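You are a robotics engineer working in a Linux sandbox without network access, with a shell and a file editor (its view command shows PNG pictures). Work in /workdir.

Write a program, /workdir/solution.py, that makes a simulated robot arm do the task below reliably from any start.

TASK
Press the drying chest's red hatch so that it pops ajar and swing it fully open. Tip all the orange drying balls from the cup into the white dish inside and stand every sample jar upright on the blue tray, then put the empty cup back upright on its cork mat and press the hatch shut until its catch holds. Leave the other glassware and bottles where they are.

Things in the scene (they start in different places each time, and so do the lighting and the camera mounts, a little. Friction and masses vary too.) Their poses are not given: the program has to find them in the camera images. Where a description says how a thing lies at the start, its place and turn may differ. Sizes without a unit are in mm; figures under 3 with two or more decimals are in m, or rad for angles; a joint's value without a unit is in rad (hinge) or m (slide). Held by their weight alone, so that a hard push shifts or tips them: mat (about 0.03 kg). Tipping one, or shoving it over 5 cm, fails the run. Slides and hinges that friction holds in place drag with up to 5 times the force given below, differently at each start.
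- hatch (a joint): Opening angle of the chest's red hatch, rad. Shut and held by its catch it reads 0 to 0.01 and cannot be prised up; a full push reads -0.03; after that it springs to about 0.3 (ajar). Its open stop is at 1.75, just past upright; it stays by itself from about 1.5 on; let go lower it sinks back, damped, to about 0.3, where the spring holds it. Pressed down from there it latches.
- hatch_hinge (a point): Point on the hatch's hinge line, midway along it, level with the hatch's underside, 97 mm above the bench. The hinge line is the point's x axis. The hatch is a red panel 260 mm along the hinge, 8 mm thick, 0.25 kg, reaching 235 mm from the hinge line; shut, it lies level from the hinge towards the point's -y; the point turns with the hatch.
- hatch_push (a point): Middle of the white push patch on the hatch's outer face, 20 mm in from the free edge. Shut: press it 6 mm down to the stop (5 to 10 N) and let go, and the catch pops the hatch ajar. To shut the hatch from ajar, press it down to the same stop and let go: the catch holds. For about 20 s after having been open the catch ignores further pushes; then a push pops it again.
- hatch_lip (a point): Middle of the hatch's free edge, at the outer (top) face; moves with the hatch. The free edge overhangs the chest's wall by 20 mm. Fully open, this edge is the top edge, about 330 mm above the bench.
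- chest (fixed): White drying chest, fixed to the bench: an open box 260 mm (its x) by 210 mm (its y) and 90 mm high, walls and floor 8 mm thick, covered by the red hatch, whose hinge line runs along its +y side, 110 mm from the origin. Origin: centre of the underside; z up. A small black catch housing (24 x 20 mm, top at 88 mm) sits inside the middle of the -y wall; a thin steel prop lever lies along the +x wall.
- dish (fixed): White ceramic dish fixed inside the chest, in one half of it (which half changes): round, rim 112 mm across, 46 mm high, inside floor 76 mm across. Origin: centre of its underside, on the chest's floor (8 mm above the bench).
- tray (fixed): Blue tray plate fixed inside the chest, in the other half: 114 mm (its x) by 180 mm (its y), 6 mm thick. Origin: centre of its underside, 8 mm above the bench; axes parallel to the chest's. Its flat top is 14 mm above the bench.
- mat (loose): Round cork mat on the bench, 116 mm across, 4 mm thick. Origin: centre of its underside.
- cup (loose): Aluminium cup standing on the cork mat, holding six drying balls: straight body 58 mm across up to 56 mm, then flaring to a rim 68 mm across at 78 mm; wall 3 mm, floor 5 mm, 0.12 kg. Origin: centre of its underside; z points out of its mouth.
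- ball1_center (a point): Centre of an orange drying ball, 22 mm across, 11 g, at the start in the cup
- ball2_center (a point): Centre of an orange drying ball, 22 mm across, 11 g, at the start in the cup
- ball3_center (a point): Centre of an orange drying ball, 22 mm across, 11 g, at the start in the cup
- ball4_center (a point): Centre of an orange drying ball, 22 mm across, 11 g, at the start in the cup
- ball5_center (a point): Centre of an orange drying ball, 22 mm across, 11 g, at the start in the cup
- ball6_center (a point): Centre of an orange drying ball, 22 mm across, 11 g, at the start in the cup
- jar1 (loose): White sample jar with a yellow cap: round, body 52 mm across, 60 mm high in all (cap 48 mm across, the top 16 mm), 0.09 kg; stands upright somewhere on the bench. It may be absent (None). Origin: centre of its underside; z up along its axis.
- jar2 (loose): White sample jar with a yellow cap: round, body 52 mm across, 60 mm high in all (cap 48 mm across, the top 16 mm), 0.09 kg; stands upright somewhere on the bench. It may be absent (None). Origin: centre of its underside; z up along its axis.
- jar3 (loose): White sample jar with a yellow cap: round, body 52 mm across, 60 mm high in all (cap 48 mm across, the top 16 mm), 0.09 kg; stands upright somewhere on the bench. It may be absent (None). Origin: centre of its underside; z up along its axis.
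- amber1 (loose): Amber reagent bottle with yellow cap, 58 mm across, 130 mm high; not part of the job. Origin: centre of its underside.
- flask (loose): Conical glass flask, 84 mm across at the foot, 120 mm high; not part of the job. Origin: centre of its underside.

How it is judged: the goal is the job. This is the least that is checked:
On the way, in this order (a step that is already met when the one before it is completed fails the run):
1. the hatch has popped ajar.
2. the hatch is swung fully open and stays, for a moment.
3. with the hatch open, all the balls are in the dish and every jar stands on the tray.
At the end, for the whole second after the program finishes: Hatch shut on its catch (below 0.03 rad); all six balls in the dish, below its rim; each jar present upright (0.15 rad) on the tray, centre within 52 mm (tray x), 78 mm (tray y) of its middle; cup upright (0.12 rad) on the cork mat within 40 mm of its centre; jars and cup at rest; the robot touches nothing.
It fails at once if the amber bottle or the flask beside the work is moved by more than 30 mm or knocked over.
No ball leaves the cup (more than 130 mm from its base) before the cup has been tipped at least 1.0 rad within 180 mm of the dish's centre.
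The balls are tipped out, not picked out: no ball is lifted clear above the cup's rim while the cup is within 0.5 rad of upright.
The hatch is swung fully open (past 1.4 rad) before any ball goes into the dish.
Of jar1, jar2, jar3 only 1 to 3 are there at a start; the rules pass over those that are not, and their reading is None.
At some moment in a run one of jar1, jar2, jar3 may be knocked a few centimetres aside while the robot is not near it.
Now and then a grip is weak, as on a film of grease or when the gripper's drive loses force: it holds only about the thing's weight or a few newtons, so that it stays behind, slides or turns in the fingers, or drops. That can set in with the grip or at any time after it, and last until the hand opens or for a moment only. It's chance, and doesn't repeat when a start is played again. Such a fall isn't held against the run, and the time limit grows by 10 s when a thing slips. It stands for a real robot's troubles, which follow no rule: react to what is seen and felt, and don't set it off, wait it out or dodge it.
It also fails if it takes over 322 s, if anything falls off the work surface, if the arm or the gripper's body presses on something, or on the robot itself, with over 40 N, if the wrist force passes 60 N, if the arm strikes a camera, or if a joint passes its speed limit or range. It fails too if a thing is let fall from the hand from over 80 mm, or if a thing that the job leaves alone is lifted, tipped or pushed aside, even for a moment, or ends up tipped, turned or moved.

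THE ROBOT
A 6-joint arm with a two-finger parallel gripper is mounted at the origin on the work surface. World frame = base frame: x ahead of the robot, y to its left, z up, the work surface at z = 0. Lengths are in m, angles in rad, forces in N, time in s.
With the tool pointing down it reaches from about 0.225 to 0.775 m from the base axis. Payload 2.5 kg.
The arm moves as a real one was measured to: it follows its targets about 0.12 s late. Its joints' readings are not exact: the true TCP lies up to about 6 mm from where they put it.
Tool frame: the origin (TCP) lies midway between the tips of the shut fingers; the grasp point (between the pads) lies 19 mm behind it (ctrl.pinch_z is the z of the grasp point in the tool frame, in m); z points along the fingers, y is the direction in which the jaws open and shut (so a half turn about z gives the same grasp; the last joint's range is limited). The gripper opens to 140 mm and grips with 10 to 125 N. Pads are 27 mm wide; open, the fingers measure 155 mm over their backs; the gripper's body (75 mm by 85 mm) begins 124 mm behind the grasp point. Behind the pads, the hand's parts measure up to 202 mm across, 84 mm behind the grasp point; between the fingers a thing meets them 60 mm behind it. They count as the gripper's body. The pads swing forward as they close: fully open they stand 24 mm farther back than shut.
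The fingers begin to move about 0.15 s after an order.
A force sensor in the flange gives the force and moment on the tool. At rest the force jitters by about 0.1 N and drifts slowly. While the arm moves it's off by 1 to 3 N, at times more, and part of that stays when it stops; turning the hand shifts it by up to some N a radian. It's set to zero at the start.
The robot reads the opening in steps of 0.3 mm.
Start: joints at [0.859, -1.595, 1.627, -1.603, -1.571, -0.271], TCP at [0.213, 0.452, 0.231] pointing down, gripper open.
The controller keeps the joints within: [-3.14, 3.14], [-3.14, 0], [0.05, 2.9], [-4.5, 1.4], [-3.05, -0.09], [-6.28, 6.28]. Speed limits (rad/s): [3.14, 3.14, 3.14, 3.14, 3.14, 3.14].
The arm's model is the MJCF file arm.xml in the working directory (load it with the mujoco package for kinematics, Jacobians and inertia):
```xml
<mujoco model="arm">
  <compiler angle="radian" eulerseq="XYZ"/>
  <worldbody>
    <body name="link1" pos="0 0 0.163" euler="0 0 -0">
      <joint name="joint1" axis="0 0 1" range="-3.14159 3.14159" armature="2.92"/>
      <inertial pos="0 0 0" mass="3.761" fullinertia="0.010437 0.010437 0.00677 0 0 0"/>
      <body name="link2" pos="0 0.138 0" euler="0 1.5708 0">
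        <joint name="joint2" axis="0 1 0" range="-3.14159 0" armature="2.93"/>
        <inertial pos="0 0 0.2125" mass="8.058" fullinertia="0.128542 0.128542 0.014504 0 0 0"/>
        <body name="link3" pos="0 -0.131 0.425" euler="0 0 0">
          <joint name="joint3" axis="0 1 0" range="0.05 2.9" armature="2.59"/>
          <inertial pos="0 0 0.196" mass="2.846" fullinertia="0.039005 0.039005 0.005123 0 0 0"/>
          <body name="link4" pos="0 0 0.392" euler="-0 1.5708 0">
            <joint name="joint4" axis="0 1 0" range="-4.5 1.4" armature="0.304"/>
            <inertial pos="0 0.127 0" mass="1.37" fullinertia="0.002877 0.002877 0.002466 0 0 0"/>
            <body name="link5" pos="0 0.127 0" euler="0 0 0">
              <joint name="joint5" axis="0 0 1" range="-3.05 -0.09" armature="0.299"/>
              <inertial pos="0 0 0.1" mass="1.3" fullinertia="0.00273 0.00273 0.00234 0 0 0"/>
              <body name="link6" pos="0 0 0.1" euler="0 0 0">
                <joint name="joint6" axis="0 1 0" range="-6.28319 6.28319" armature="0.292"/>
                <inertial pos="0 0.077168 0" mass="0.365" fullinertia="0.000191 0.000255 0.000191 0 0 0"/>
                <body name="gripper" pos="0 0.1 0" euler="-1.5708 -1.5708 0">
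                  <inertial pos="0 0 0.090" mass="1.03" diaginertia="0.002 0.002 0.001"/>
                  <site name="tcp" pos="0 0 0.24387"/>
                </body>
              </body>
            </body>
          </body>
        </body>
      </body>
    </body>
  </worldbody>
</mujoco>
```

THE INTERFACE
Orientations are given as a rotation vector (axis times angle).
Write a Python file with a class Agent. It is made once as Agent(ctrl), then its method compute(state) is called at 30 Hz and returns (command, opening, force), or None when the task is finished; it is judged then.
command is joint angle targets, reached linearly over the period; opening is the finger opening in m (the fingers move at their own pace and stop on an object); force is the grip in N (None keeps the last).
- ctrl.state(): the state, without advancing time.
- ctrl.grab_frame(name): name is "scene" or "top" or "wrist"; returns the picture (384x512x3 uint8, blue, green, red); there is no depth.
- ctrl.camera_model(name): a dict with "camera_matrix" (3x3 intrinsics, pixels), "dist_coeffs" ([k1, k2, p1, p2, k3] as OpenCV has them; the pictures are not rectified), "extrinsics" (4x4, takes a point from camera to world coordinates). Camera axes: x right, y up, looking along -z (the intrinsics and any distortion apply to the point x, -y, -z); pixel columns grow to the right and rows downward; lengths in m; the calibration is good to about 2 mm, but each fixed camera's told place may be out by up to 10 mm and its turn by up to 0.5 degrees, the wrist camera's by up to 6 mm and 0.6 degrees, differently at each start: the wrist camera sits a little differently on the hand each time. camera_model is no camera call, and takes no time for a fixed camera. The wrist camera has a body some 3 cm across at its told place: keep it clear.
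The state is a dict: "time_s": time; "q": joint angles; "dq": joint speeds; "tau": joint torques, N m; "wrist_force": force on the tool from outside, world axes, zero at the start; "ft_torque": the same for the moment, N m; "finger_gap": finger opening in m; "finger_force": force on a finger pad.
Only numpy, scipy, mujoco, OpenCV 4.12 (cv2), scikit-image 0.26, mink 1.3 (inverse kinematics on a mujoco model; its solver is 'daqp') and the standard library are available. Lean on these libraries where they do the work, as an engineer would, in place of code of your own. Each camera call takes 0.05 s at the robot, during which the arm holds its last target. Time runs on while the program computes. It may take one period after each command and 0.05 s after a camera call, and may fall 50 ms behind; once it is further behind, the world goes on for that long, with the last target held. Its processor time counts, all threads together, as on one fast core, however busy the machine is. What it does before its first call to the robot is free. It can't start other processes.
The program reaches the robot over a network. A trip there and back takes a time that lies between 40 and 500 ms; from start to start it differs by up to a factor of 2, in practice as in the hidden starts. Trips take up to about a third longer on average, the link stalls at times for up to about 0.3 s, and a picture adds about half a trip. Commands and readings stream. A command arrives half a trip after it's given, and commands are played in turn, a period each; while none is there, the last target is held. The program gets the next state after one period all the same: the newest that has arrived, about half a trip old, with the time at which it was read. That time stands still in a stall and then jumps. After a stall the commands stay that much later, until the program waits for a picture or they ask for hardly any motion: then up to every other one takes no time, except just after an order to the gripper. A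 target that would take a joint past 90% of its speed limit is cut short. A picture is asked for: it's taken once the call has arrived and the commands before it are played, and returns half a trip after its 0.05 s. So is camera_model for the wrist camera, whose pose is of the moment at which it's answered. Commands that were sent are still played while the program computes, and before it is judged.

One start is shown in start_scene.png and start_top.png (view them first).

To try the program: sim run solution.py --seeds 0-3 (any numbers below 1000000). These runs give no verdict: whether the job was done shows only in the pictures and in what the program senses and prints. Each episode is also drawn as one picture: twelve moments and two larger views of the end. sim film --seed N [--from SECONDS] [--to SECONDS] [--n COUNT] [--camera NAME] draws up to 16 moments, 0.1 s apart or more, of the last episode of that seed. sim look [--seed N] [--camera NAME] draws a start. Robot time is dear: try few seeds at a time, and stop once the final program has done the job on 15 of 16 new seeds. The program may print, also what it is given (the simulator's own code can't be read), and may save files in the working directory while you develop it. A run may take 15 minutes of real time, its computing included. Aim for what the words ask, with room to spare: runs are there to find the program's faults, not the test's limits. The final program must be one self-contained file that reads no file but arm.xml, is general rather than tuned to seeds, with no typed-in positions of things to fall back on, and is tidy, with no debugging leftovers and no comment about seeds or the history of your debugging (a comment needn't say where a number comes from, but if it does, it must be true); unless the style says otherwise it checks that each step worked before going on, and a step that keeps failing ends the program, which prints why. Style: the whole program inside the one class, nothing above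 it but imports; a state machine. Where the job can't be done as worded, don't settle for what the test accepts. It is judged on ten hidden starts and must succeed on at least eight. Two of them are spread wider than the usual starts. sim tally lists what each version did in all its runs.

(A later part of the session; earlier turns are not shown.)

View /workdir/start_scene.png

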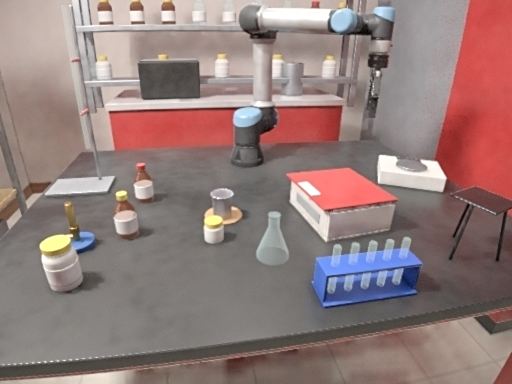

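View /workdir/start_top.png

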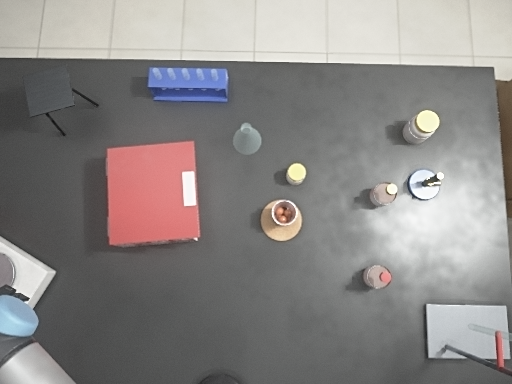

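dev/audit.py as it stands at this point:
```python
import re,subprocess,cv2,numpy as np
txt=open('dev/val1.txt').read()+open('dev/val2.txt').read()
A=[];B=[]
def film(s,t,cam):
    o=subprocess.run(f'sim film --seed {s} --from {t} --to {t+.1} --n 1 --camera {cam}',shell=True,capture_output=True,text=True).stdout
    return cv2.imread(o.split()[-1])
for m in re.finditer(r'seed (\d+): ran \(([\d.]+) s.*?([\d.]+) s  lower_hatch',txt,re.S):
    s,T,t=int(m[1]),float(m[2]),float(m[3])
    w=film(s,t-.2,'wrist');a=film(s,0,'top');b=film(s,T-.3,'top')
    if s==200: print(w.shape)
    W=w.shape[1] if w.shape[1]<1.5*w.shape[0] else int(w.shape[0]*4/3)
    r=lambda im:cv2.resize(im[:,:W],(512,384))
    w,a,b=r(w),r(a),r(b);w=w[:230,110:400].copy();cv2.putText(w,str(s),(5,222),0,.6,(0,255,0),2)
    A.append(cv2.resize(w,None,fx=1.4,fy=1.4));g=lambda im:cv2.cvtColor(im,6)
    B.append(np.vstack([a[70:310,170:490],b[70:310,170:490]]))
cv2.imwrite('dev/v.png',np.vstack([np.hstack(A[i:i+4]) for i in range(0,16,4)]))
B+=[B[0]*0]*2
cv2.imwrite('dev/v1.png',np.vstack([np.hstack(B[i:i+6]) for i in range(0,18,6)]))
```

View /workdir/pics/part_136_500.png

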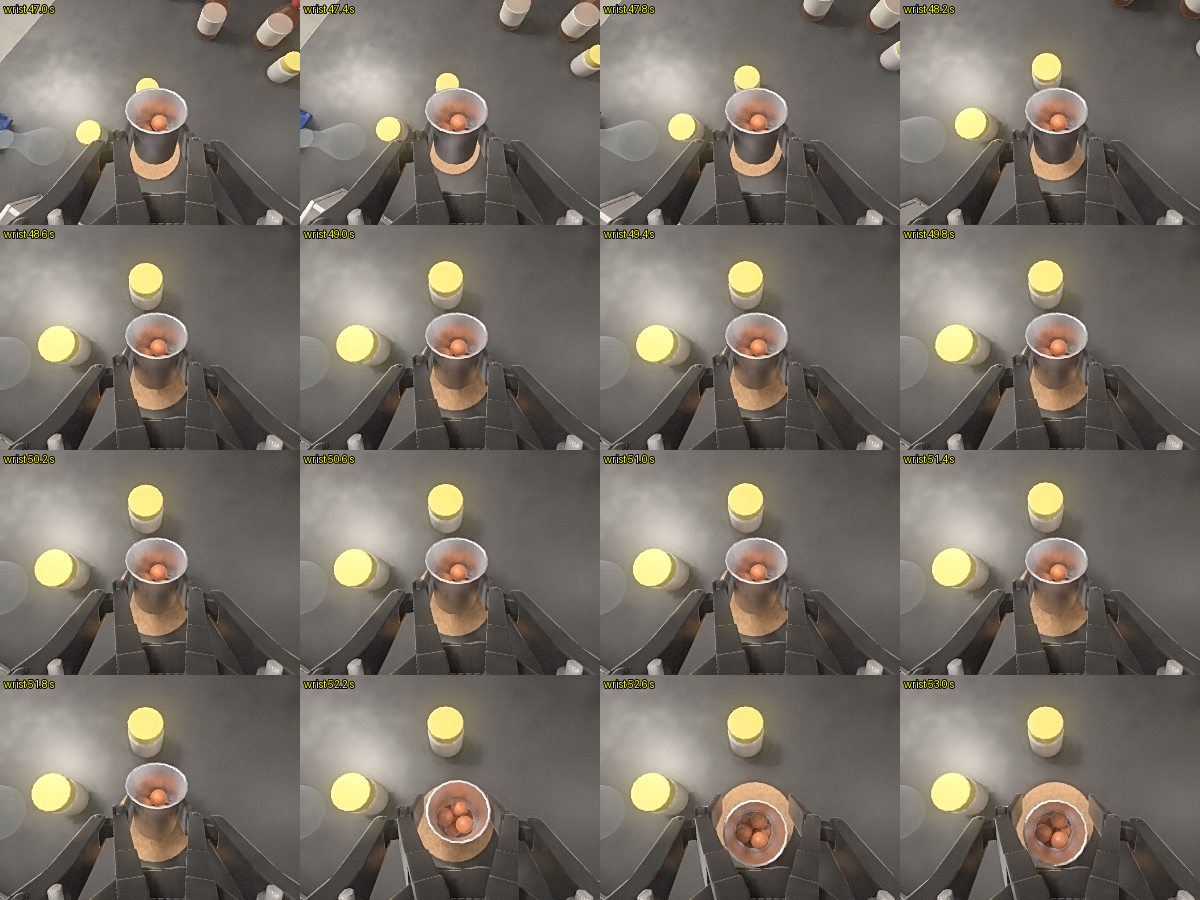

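```bash
cd /workdir && md5sum solution.py && sim run solution.py --seeds 600-607 > dev/val4.txt 2>&1; grep "^seed.*ran\|stopped\|peaks\|retry\|giving\|done\|fail" dev/val4.txt | cut -c1-170; sim tally | tail -1; python dev/audit.py dev/val4.txt
```

```text
c9985d5cc19ca1b190bbce652db4fed5  solution.py
seed 600: ran (141.45 s, 1.45 s of it while the program computed)
  peaks (forces smoothed over 0.04 s; joint_speed as a share of its limit): {'wrist_N': 33.22, 'joint_speed': 0.54}
     140.0 s  done
seed 601: ran (157.62 s, 1.6 s of it while the program computed)
  peaks (forces smoothed over 0.04 s; joint_speed as a share of its limit): {'wrist_N': 33.12, 'joint_speed': 0.54}
     156.2 s  done
seed 602: ran (125.97 s, 1.52 s of it while the program computed)
  peaks (forces smoothed over 0.04 s; joint_speed as a share of its limit): {'wrist_N': 33.56, 'joint_speed': 0.54}
     124.5 s  done
seed 603: ran (173.18 s, 2.04 s of it while the program computed)
  peaks (forces smoothed over 0.04 s; joint_speed as a share of its limit): {'wrist_N': 34.2, 'joint_speed': 0.54}
      60.8 s  retrying: the jar slipped out of the fingers
     171.8 s  done
seed 604: ran (159.09 s, 1.8 s of it while the program computed)
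  peaks (forces smoothed over 0.04 s; joint_speed as a share of its limit): {'wrist_N': 34.6, 'joint_speed': 0.54}
      94.5 s  retrying: the grip on the cup went weak
     157.7 s  done
seed 605: ran (119.92 s, 1.87 s of it while the program computed)
  peaks (forces smoothed over 0.04 s; joint_speed as a share of its limit): {'wrist_N': 33.56, 'joint_speed': 0.53}
     118.5 s  done
seed 606: ran (122.77 s, 1.54 s of it while the program computed)
  peaks (forces smoothed over 0.04 s; joint_speed as a share of its limit): {'wrist_N': 33.17, 'joint_speed': 0.54}
     121.4 s  done
seed 607: ran (121.22 s, 1.47 s of it while the program computed)
  peaks (forces smoothed over 0.04 s; joint_speed as a share of its limit): {'wrist_N': 33.58, 'joint_speed': 0.54}
     119.8 s  done
version 18, solution.py as it stands: 8 runs, on seeds 600-607; peak wrist force 35 N, highest fall 67 mm, largest shift of a thing to be left alone 0 mm
```

View /workdir/dev/audit0.png

View /workdir/dev/audit1.png

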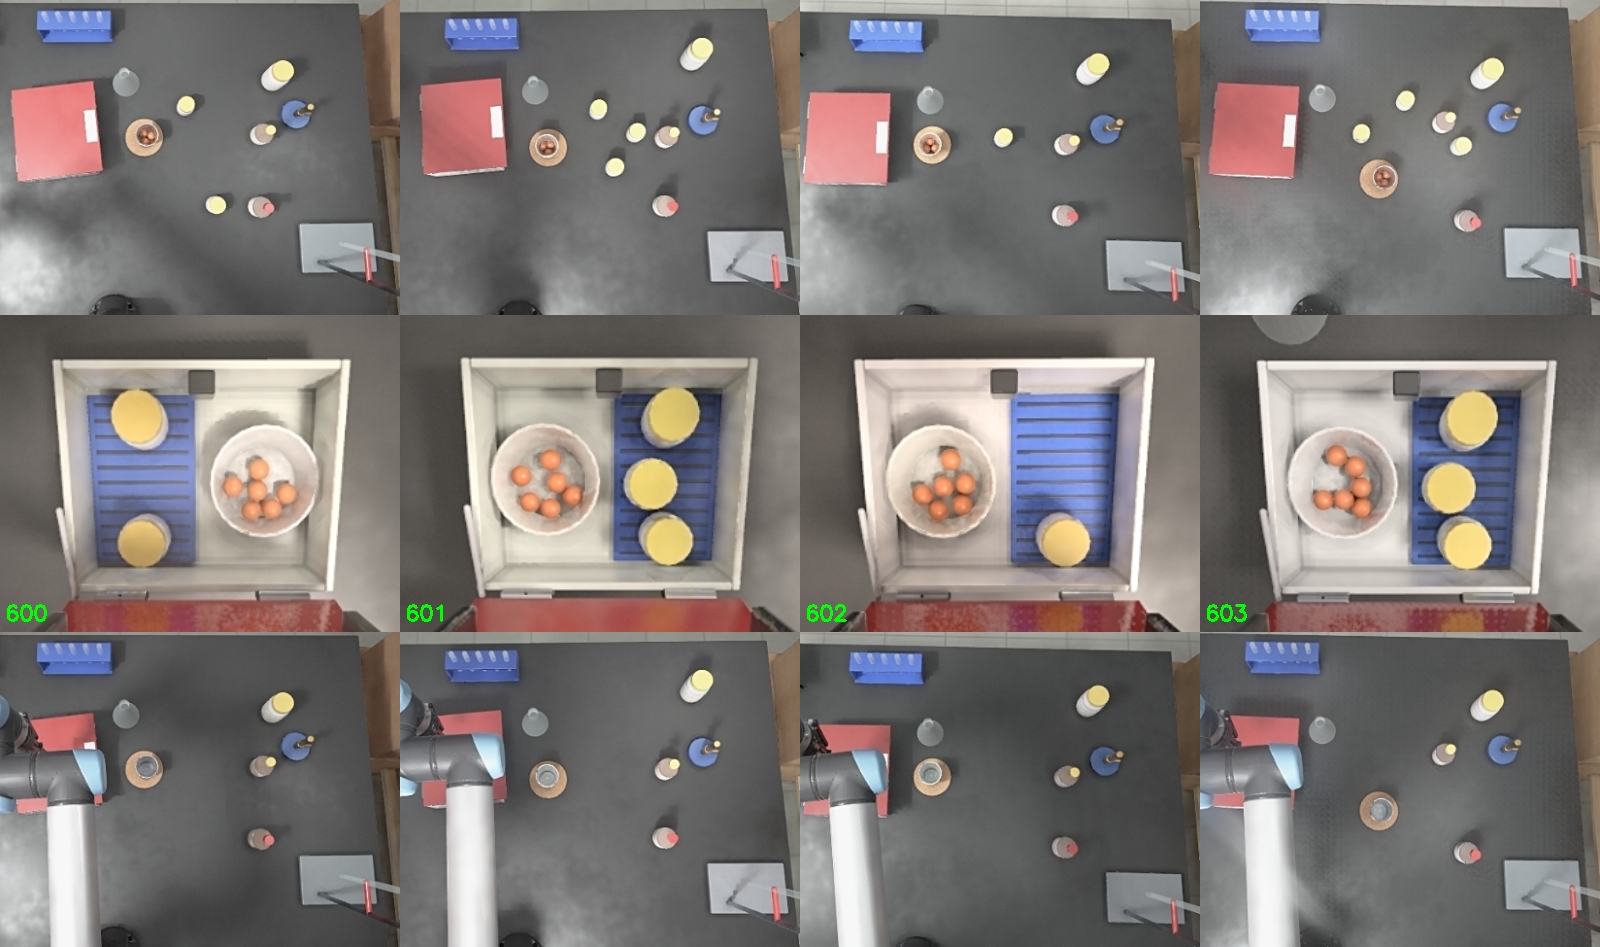

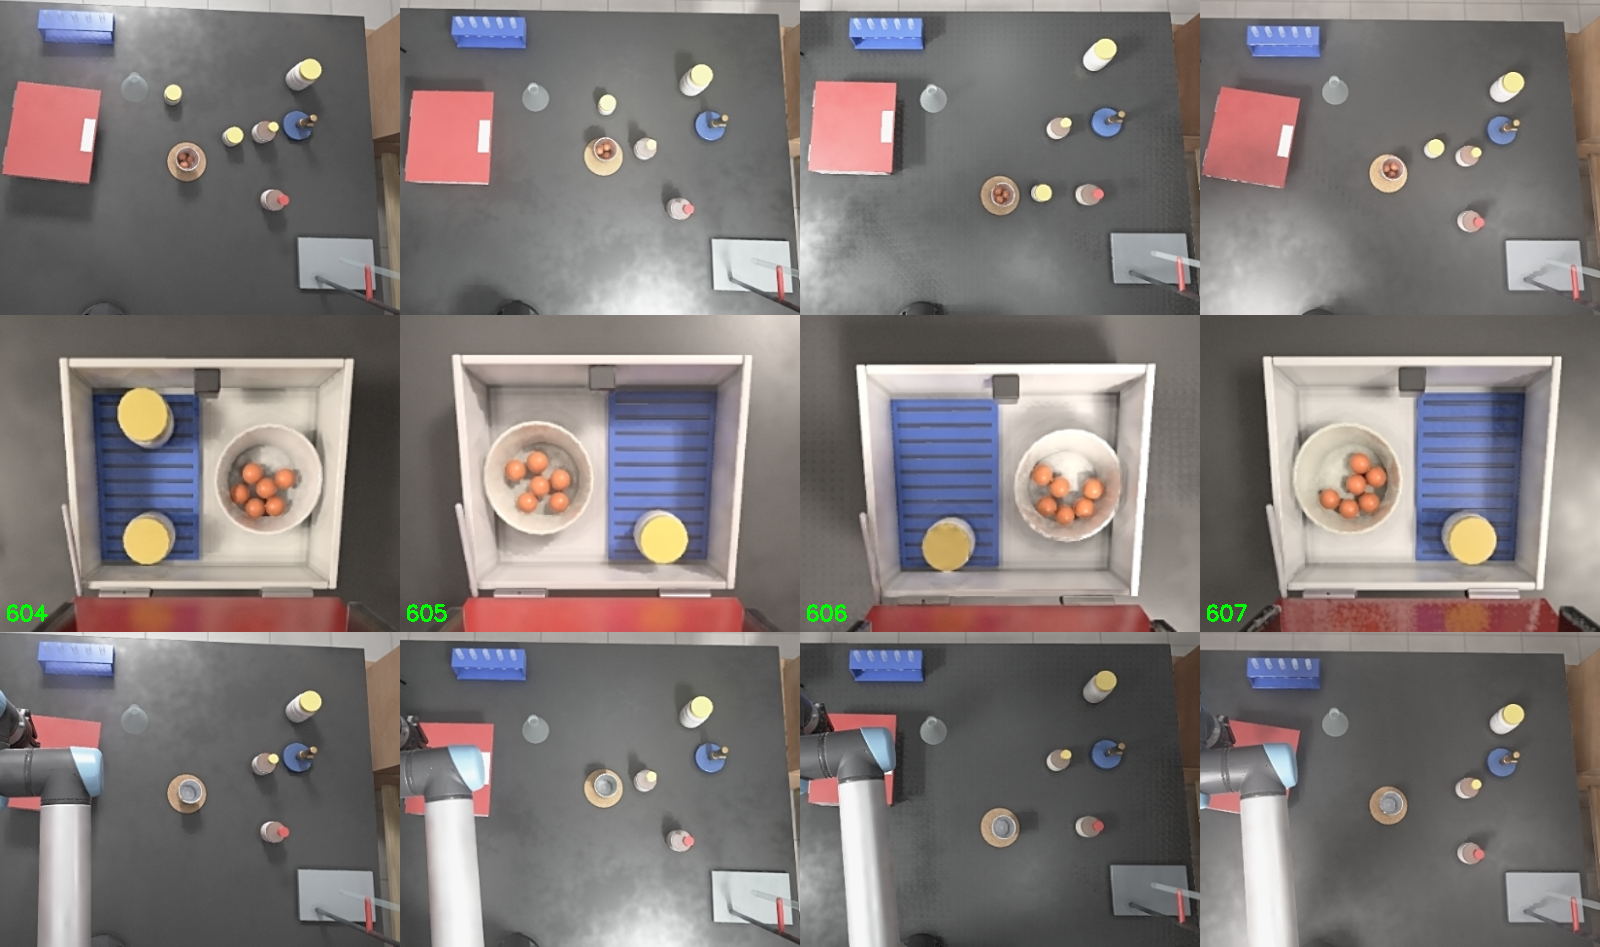

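```bash
cd /workdir && sim run solution.py --seeds 608-615 > dev/val5.txt 2>&1; grep "^seed.*ran\|stopped\|peaks\|retry\|giving\|done\|fail" dev/val5.txt | cut -c1-170; sim tally | tail -1; python dev/audit.py dev/val5.txt
```

```text
seed 608: ran (164.89 s, 1.39 s of it while the program computed)
  peaks (forces smoothed over 0.04 s; joint_speed as a share of its limit): {'wrist_N': 33.94, 'joint_speed': 0.54}
      43.3 s  retrying: the jar slipped out of the fingers
     163.4 s  done
seed 609: ran (154.85 s, 1.51 s of it while the program computed)
  peaks (forces smoothed over 0.04 s; joint_speed as a share of its limit): {'wrist_N': 33.85, 'joint_speed': 0.54}
     153.4 s  done
seed 610: ran (143.18 s, 1.61 s of it while the program computed)
  peaks (forces smoothed over 0.04 s; joint_speed as a share of its limit): {'wrist_N': 34.54, 'joint_speed': 0.54}
     141.8 s  done
seed 611: ran (144.42 s, 1.49 s of it while the program computed)
  peaks (forces smoothed over 0.04 s; joint_speed as a share of its limit): {'wrist_N': 33.17, 'joint_speed': 0.54}
     143.0 s  done
seed 612: ran (150.23 s, 1.52 s of it while the program computed)
  peaks (forces smoothed over 0.04 s; joint_speed as a share of its limit): {'wrist_N': 35.09, 'joint_speed': 0.54}
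     148.7 s  done
seed 613: ran (146.61 s, 1.53 s of it while the program computed)
  peaks (forces smoothed over 0.04 s; joint_speed as a share of its limit): {'wrist_N': 33.38, 'joint_speed': 0.54}
     145.2 s  done
seed 614: ran (125.09 s, 1.48 s of it while the program computed)
  peaks (forces smoothed over 0.04 s; joint_speed as a share of its limit): {'wrist_N': 33.49, 'joint_speed': 0.57}
     123.6 s  done
seed 615: ran (155.55 s, 1.93 s of it while the program computed)
  peaks (forces smoothed over 0.04 s; joint_speed as a share of its limit): {'wrist_N': 32.84, 'joint_speed': 0.53}
     154.0 s  done
version 18, solution.py as it stands: 16 runs, on seeds 600-615; peak wrist force 35 N, highest fall 74 mm, largest shift of a thing to be left alone 0 mm
```

View /workdir/dev/audit0.png

View /workdir/dev/audit1.png

```bash
cd /workdir && md5sum solution.py; sim tally; grep -n -i "seed\|debug\|open(\|pickle\|TODO" solution.py; python - <<'E'
import re,subprocess,cv2,numpy as np
txt=open('dev/val4.txt').read()+open('dev/val5.txt').read()
A=[]
for m in re.finditer(r'seed (\d+): ran \(([\d.]+) s',txt):
    s,T=int(m[1]),float(m[2])
    o=subprocess.run(f'sim film --seed {s} --from {T-.2} --to {T-.1} --n 1 --camera scene',shell=True,capture_output=True,text=True).stdout
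    im=cv2.imread(o.split()[-1]);W=im.shape[1] if im.shape[1]<1.5*im.shape[0] else int(im.shape[0]*4/3)
    im=cv2.resize(cv2.resize(im[:,:W],(512,384))[90:290,180:450],(400,296));cv2.putText(im,str(s),(5,285),0,.7,(0,255,0),2);A.append(im)
cv2.imwrite('dev/ends.png',np.vstack([np.hstack(A[i:i+4]) for i in range(0,16,4)]))
E
sim film --seed 603 --from 59 --to 62.5 --n 8 --camera scene; sim film --seed 608 --from 41.5 --to 45 --n 8 --camera scene
```

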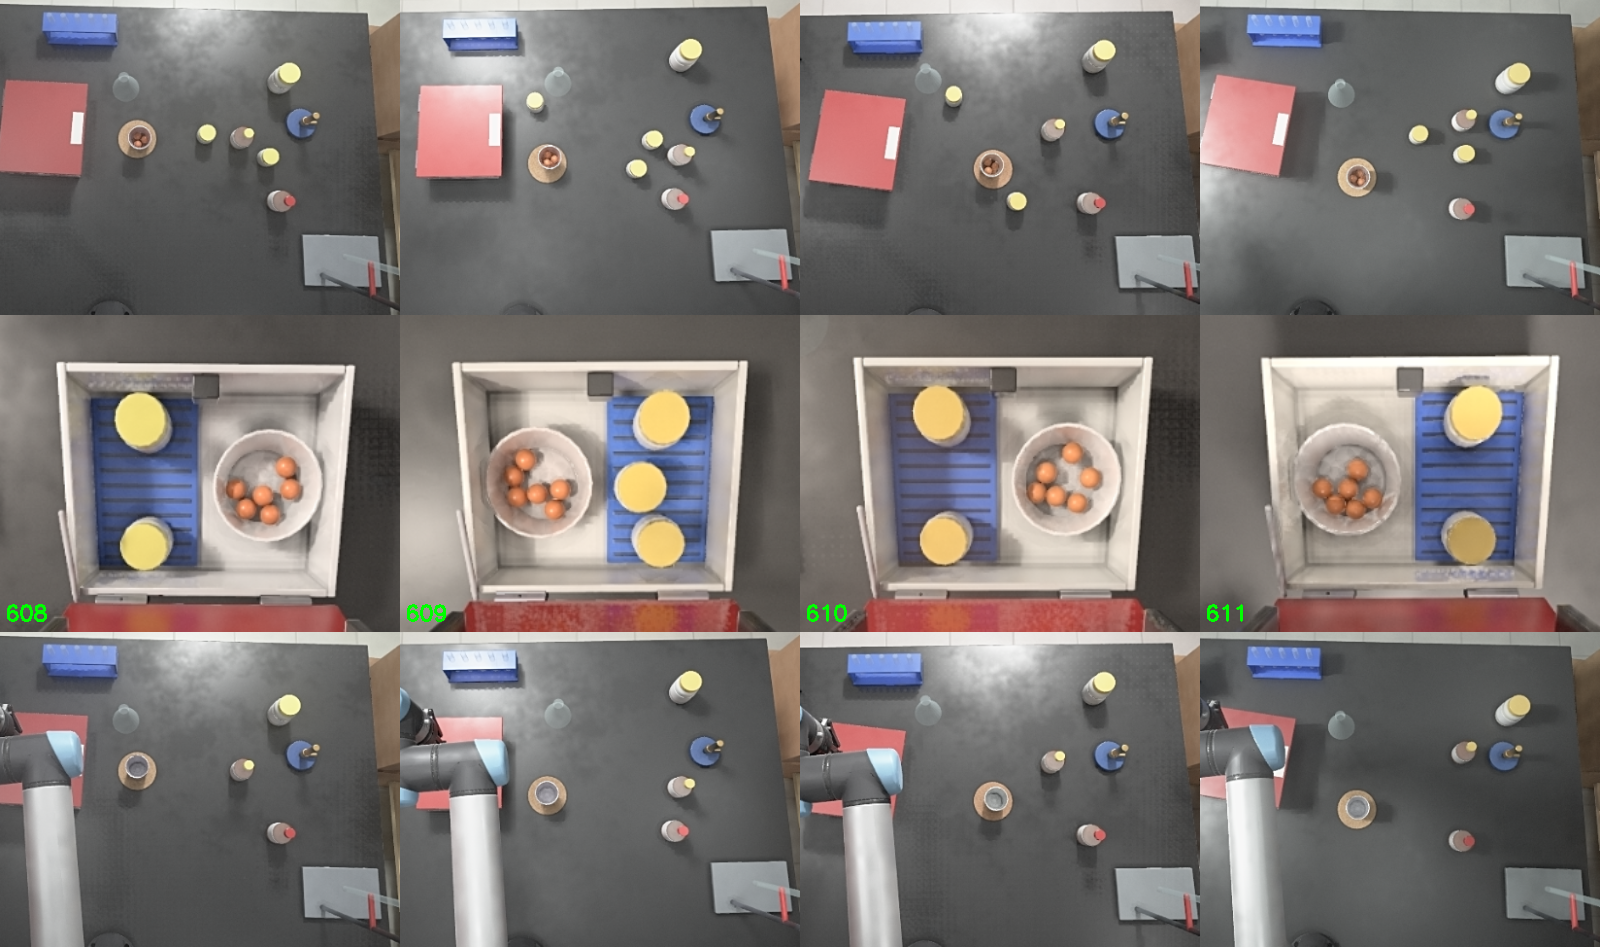

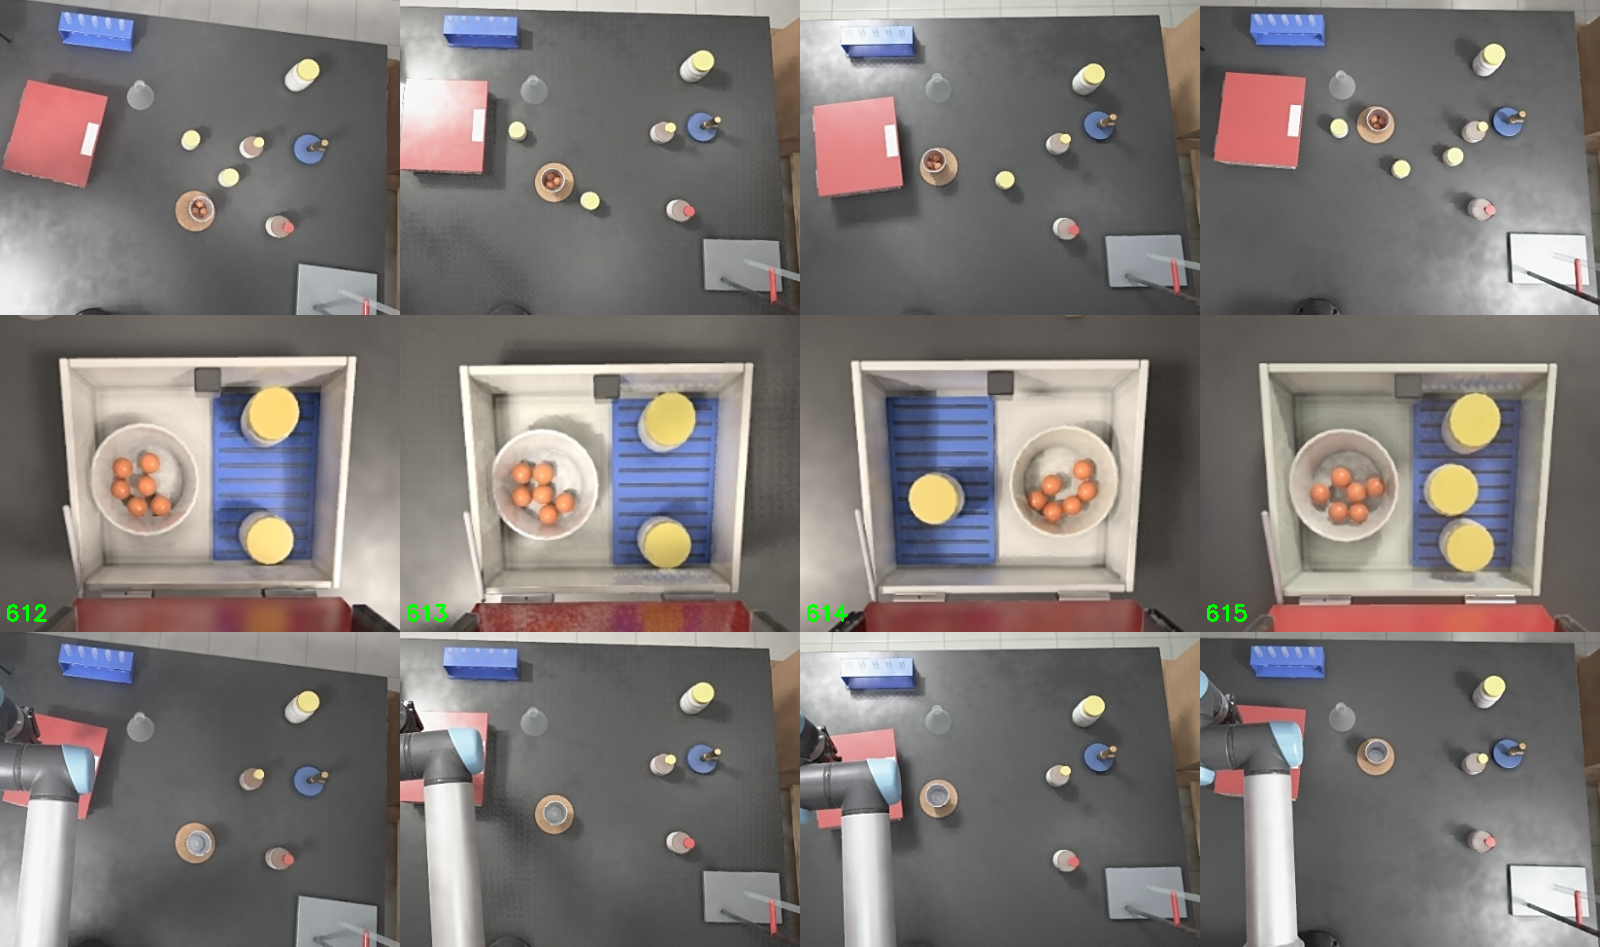

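```text
c9985d5cc19ca1b190bbce652db4fed5  solution.py
versions 1-6: 8 runs
version 7, dev/rec_solution.py: 4 runs, on seeds 0-1,3-4; peak wrist force 66 N, highest fall 58 mm, largest shift of a thing to be left alone 0 mm
version 8, dev/rec_solution.py: 4 runs, on seeds 0-1,8-9; peak wrist force 35 N, highest fall 69 mm, largest shift of a thing to be left alone 2 mm
version 9, dev/rec_solution.py: 4 runs, on seeds 7-8,16,20; peak wrist force 34 N, highest fall 37 mm, largest shift of a thing to be left alone 2 mm
version 10, dev/rec_solution.py: 8 runs, on seeds 11,13,16,18,28,33,38,45; peak wrist force 41 N, highest fall 83 mm, largest shift of a thing to be left alone 0 mm
version 11, dev/rec_solution.py: 4 runs, on seeds 7-8,16,20; peak wrist force 34 N, highest fall 53 mm, largest shift of a thing to be left alone 2 mm
version 12, dev/rec_solution.py: 1 runs, on seeds 16; peak wrist force 33 N, highest fall 54 mm, largest shift of a thing to be left alone 0 mm
version 13, solution.py: 16 runs, on seeds 200-215; peak wrist force 35 N, highest fall 88 mm, largest shift of a thing to be left alone 0 mm
version 14, solution.py: 8 runs, on seeds 216-223; peak wrist force 33 N, highest fall 67 mm, largest shift of a thing to be left alone 9 mm
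version 15, solution.py: 10 runs, on seeds 219,222,500-507; peak wrist force 34 N, highest fall 60 mm, largest shift of a thing to be left alone 9 mm
version 16, dev/rec_solution.py: 3 runs, on seeds 500,502-503; peak wrist force 34 N, highest fall 2 mm, largest shift of a thing to be left alone 0 mm
version 17, dev/rec_solution.py: 1 runs, on seeds 500; peak wrist force 33 N, highest fall 5 mm, largest shift of a thing to be left alone 0 mm
version 18, solution.py as it stands: 16 runs, on seeds 600-615; peak wrist force 35 N, highest fall 74 mm, largest shift of a thing to be left alone 0 mm
picture: /workdir/pics/part_201_603.png
picture: /workdir/pics/part_202_608.png
```

View /workdir/dev/ends.png

View /workdir/pics/part_201_603.png

View /workdir/pics/part_202_608.png

```bash
cd /workdir && awk '/^seed 614: ran/,/done/' dev/val5.txt; sim film --seed 614 --from 48 --to 110 --n 16 --camera scene
```

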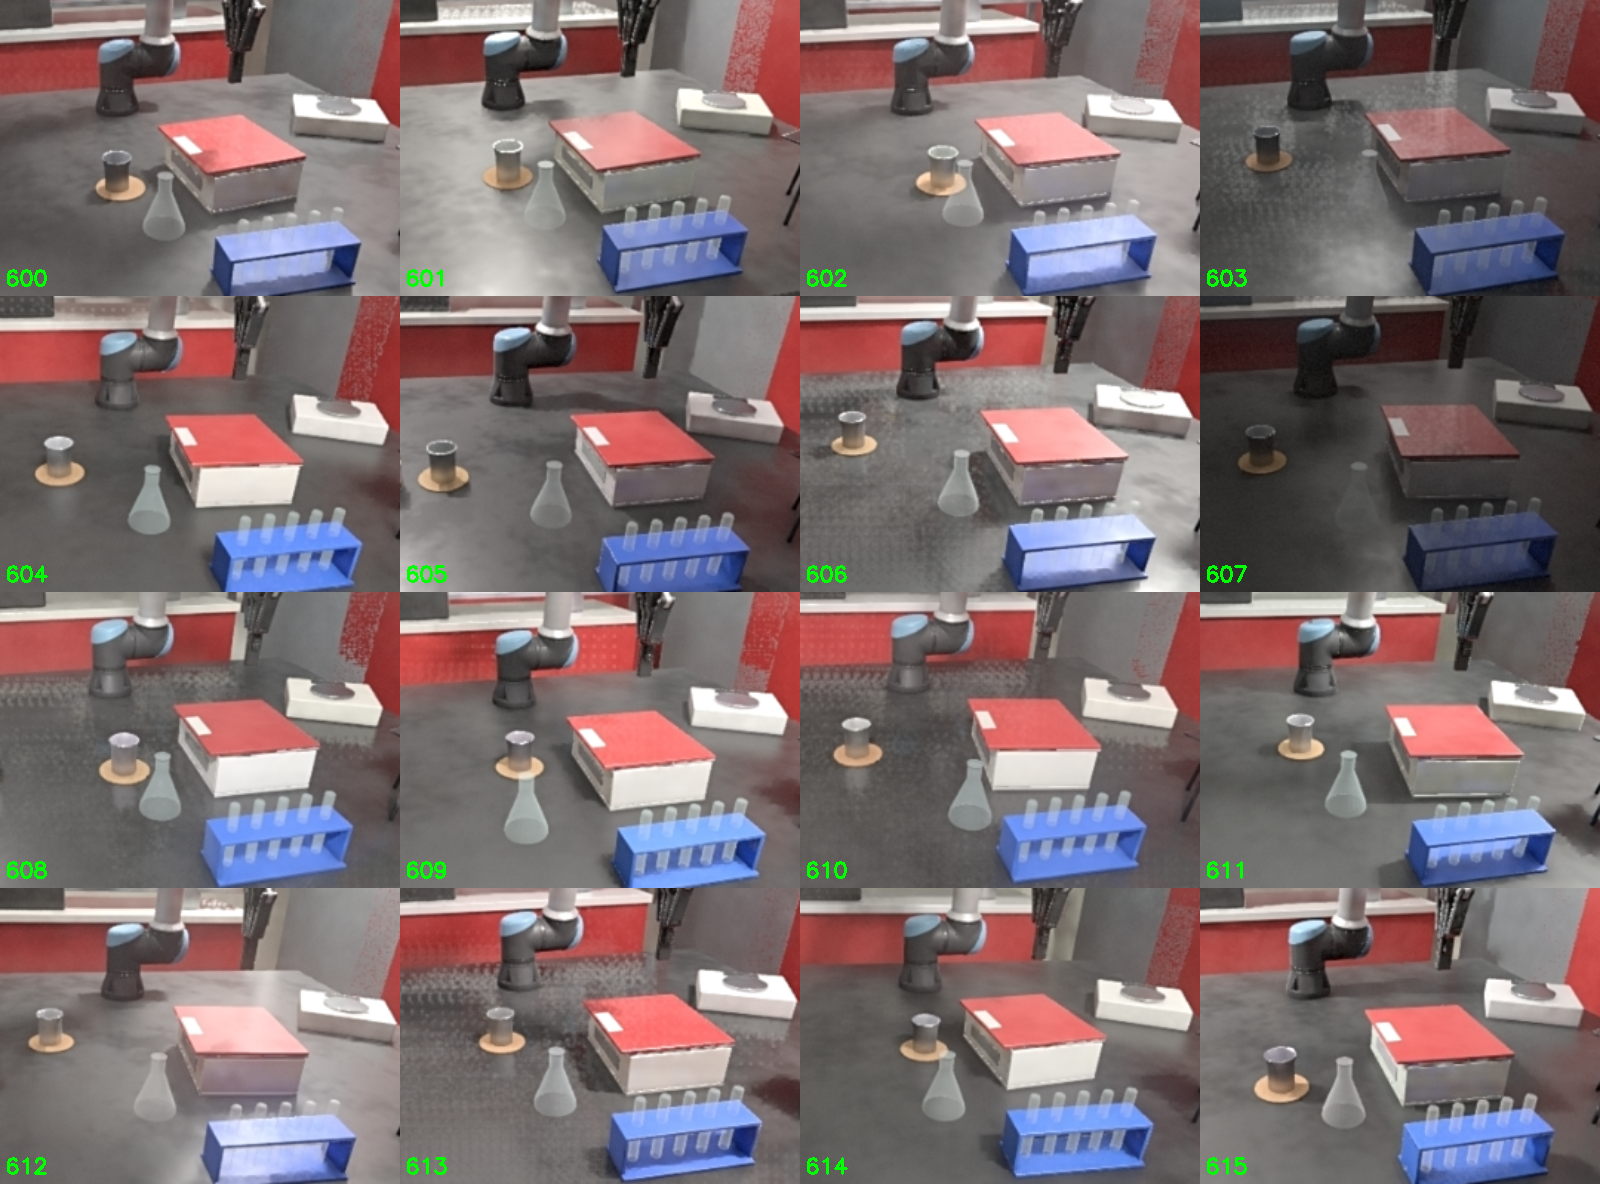

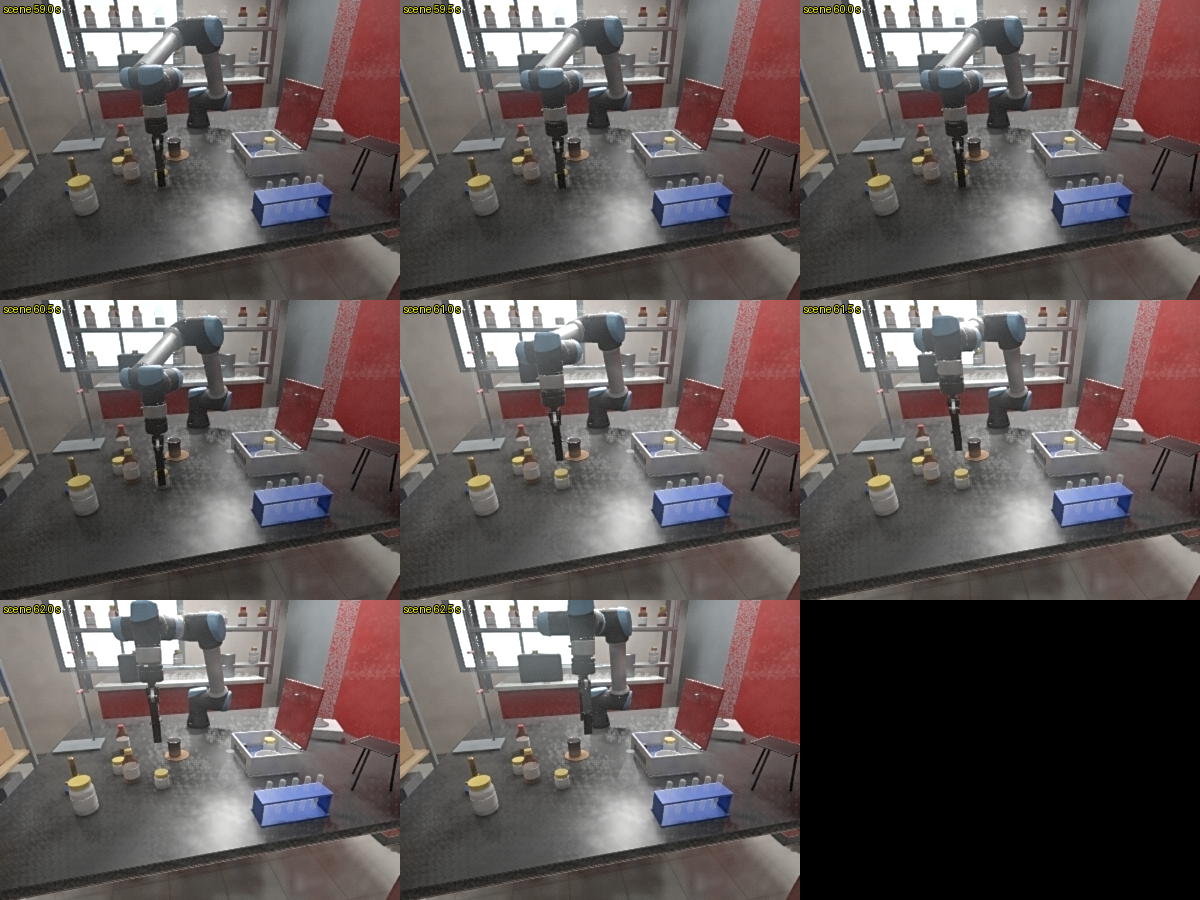

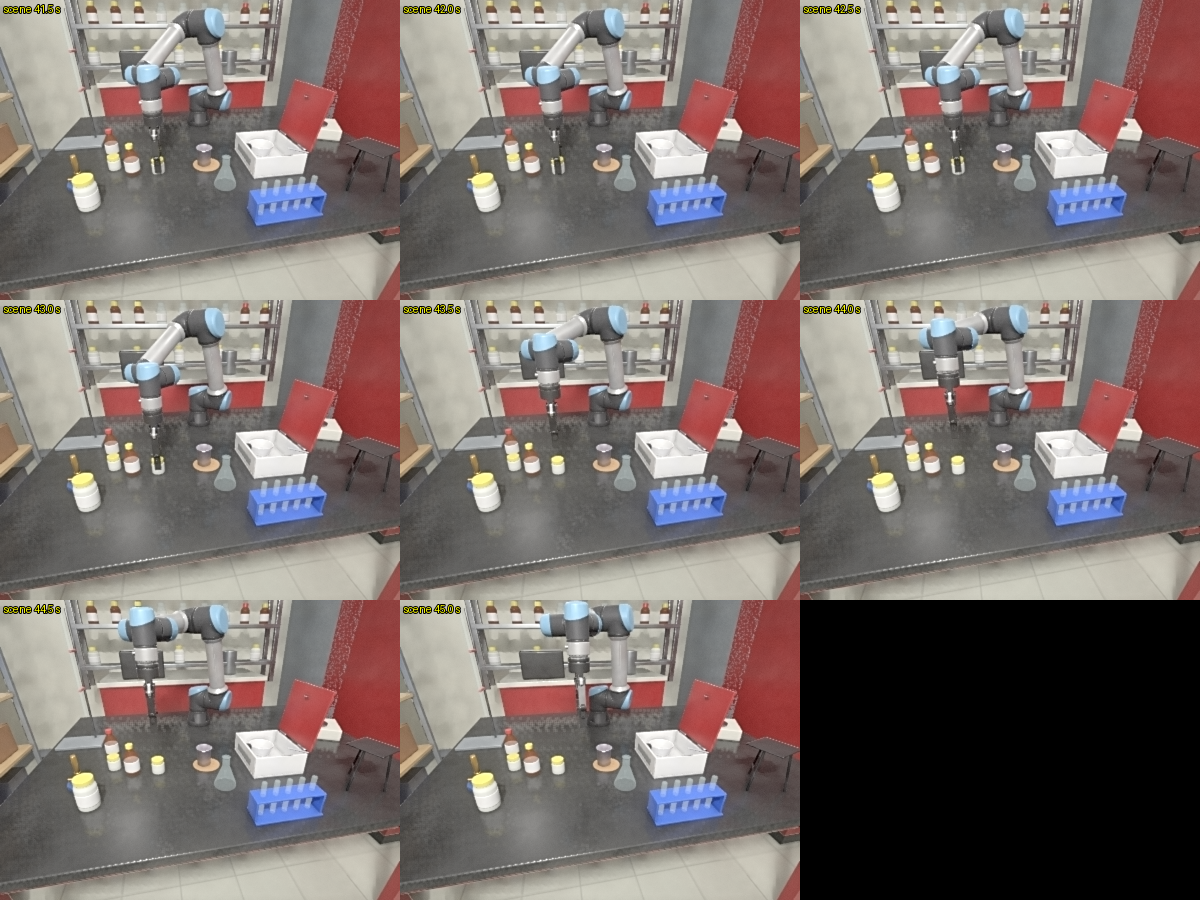

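```text
seed 614: ran (125.09 s, 1.48 s of it while the program computed)
  peaks (forces smoothed over 0.04 s; joint_speed as a share of its limit): {'wrist_N': 33.49, 'joint_speed': 0.57}
  printed:
       7.5 s  survey_bench
      13.7 s  pop_hatch
      24.3 s  swing_hatch
      33.1 s  survey_chest
      34.8 s  check_tray
      35.0 s  find_jar
      37.6 s  pick_jar
      42.5 s  place_jar
      52.7 s  check_tray
      54.2 s  search_bench
      63.0 s  check_tray
      64.4 s  check_cup
      66.5 s  pick_cup
      72.4 s  pour
      87.4 s  return_cup
     100.3 s  check_cup
     103.0 s  check_dish
     106.3 s  lower_hatch
     113.1 s  latch_hatch
     123.6 s  done
picture: /workdir/pics/part_203_614.png
```

View /workdir/pics/part_203_614.png

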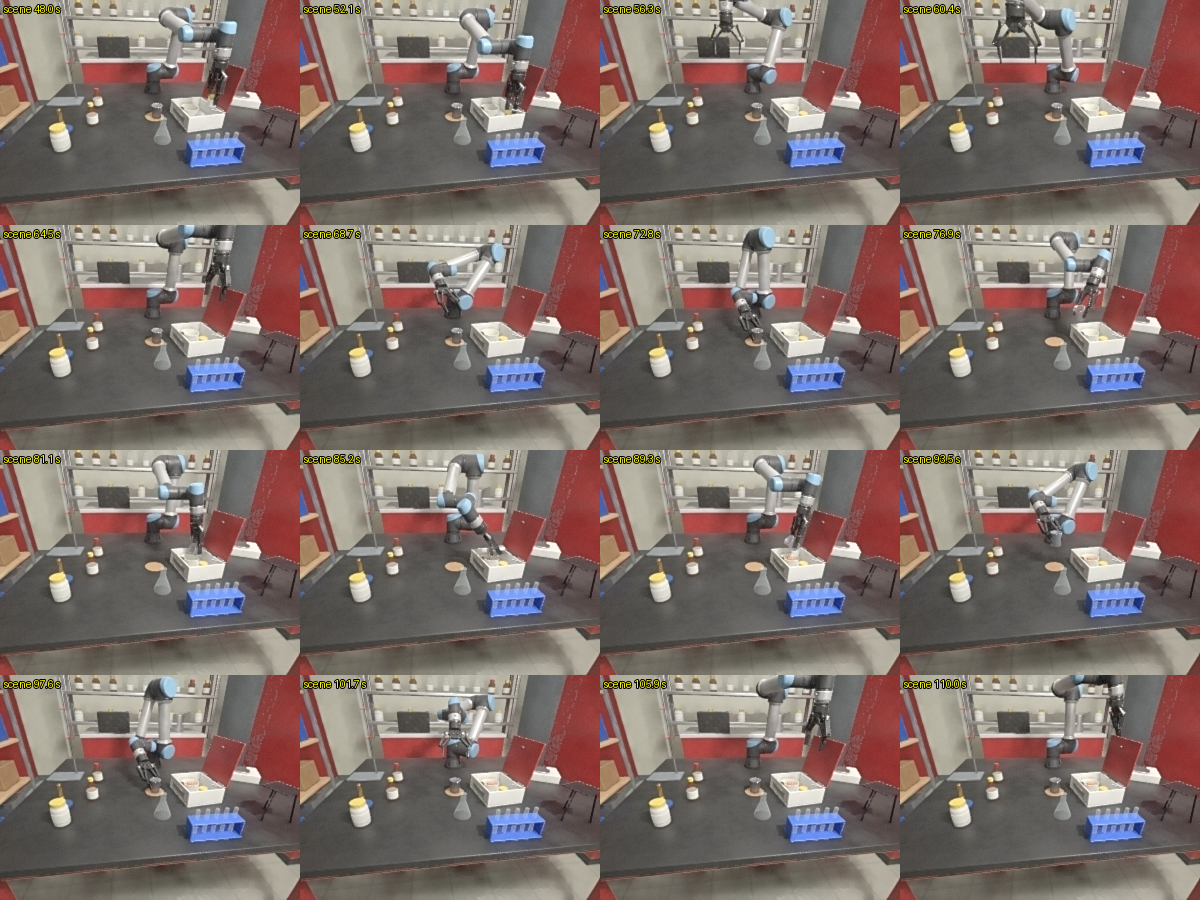

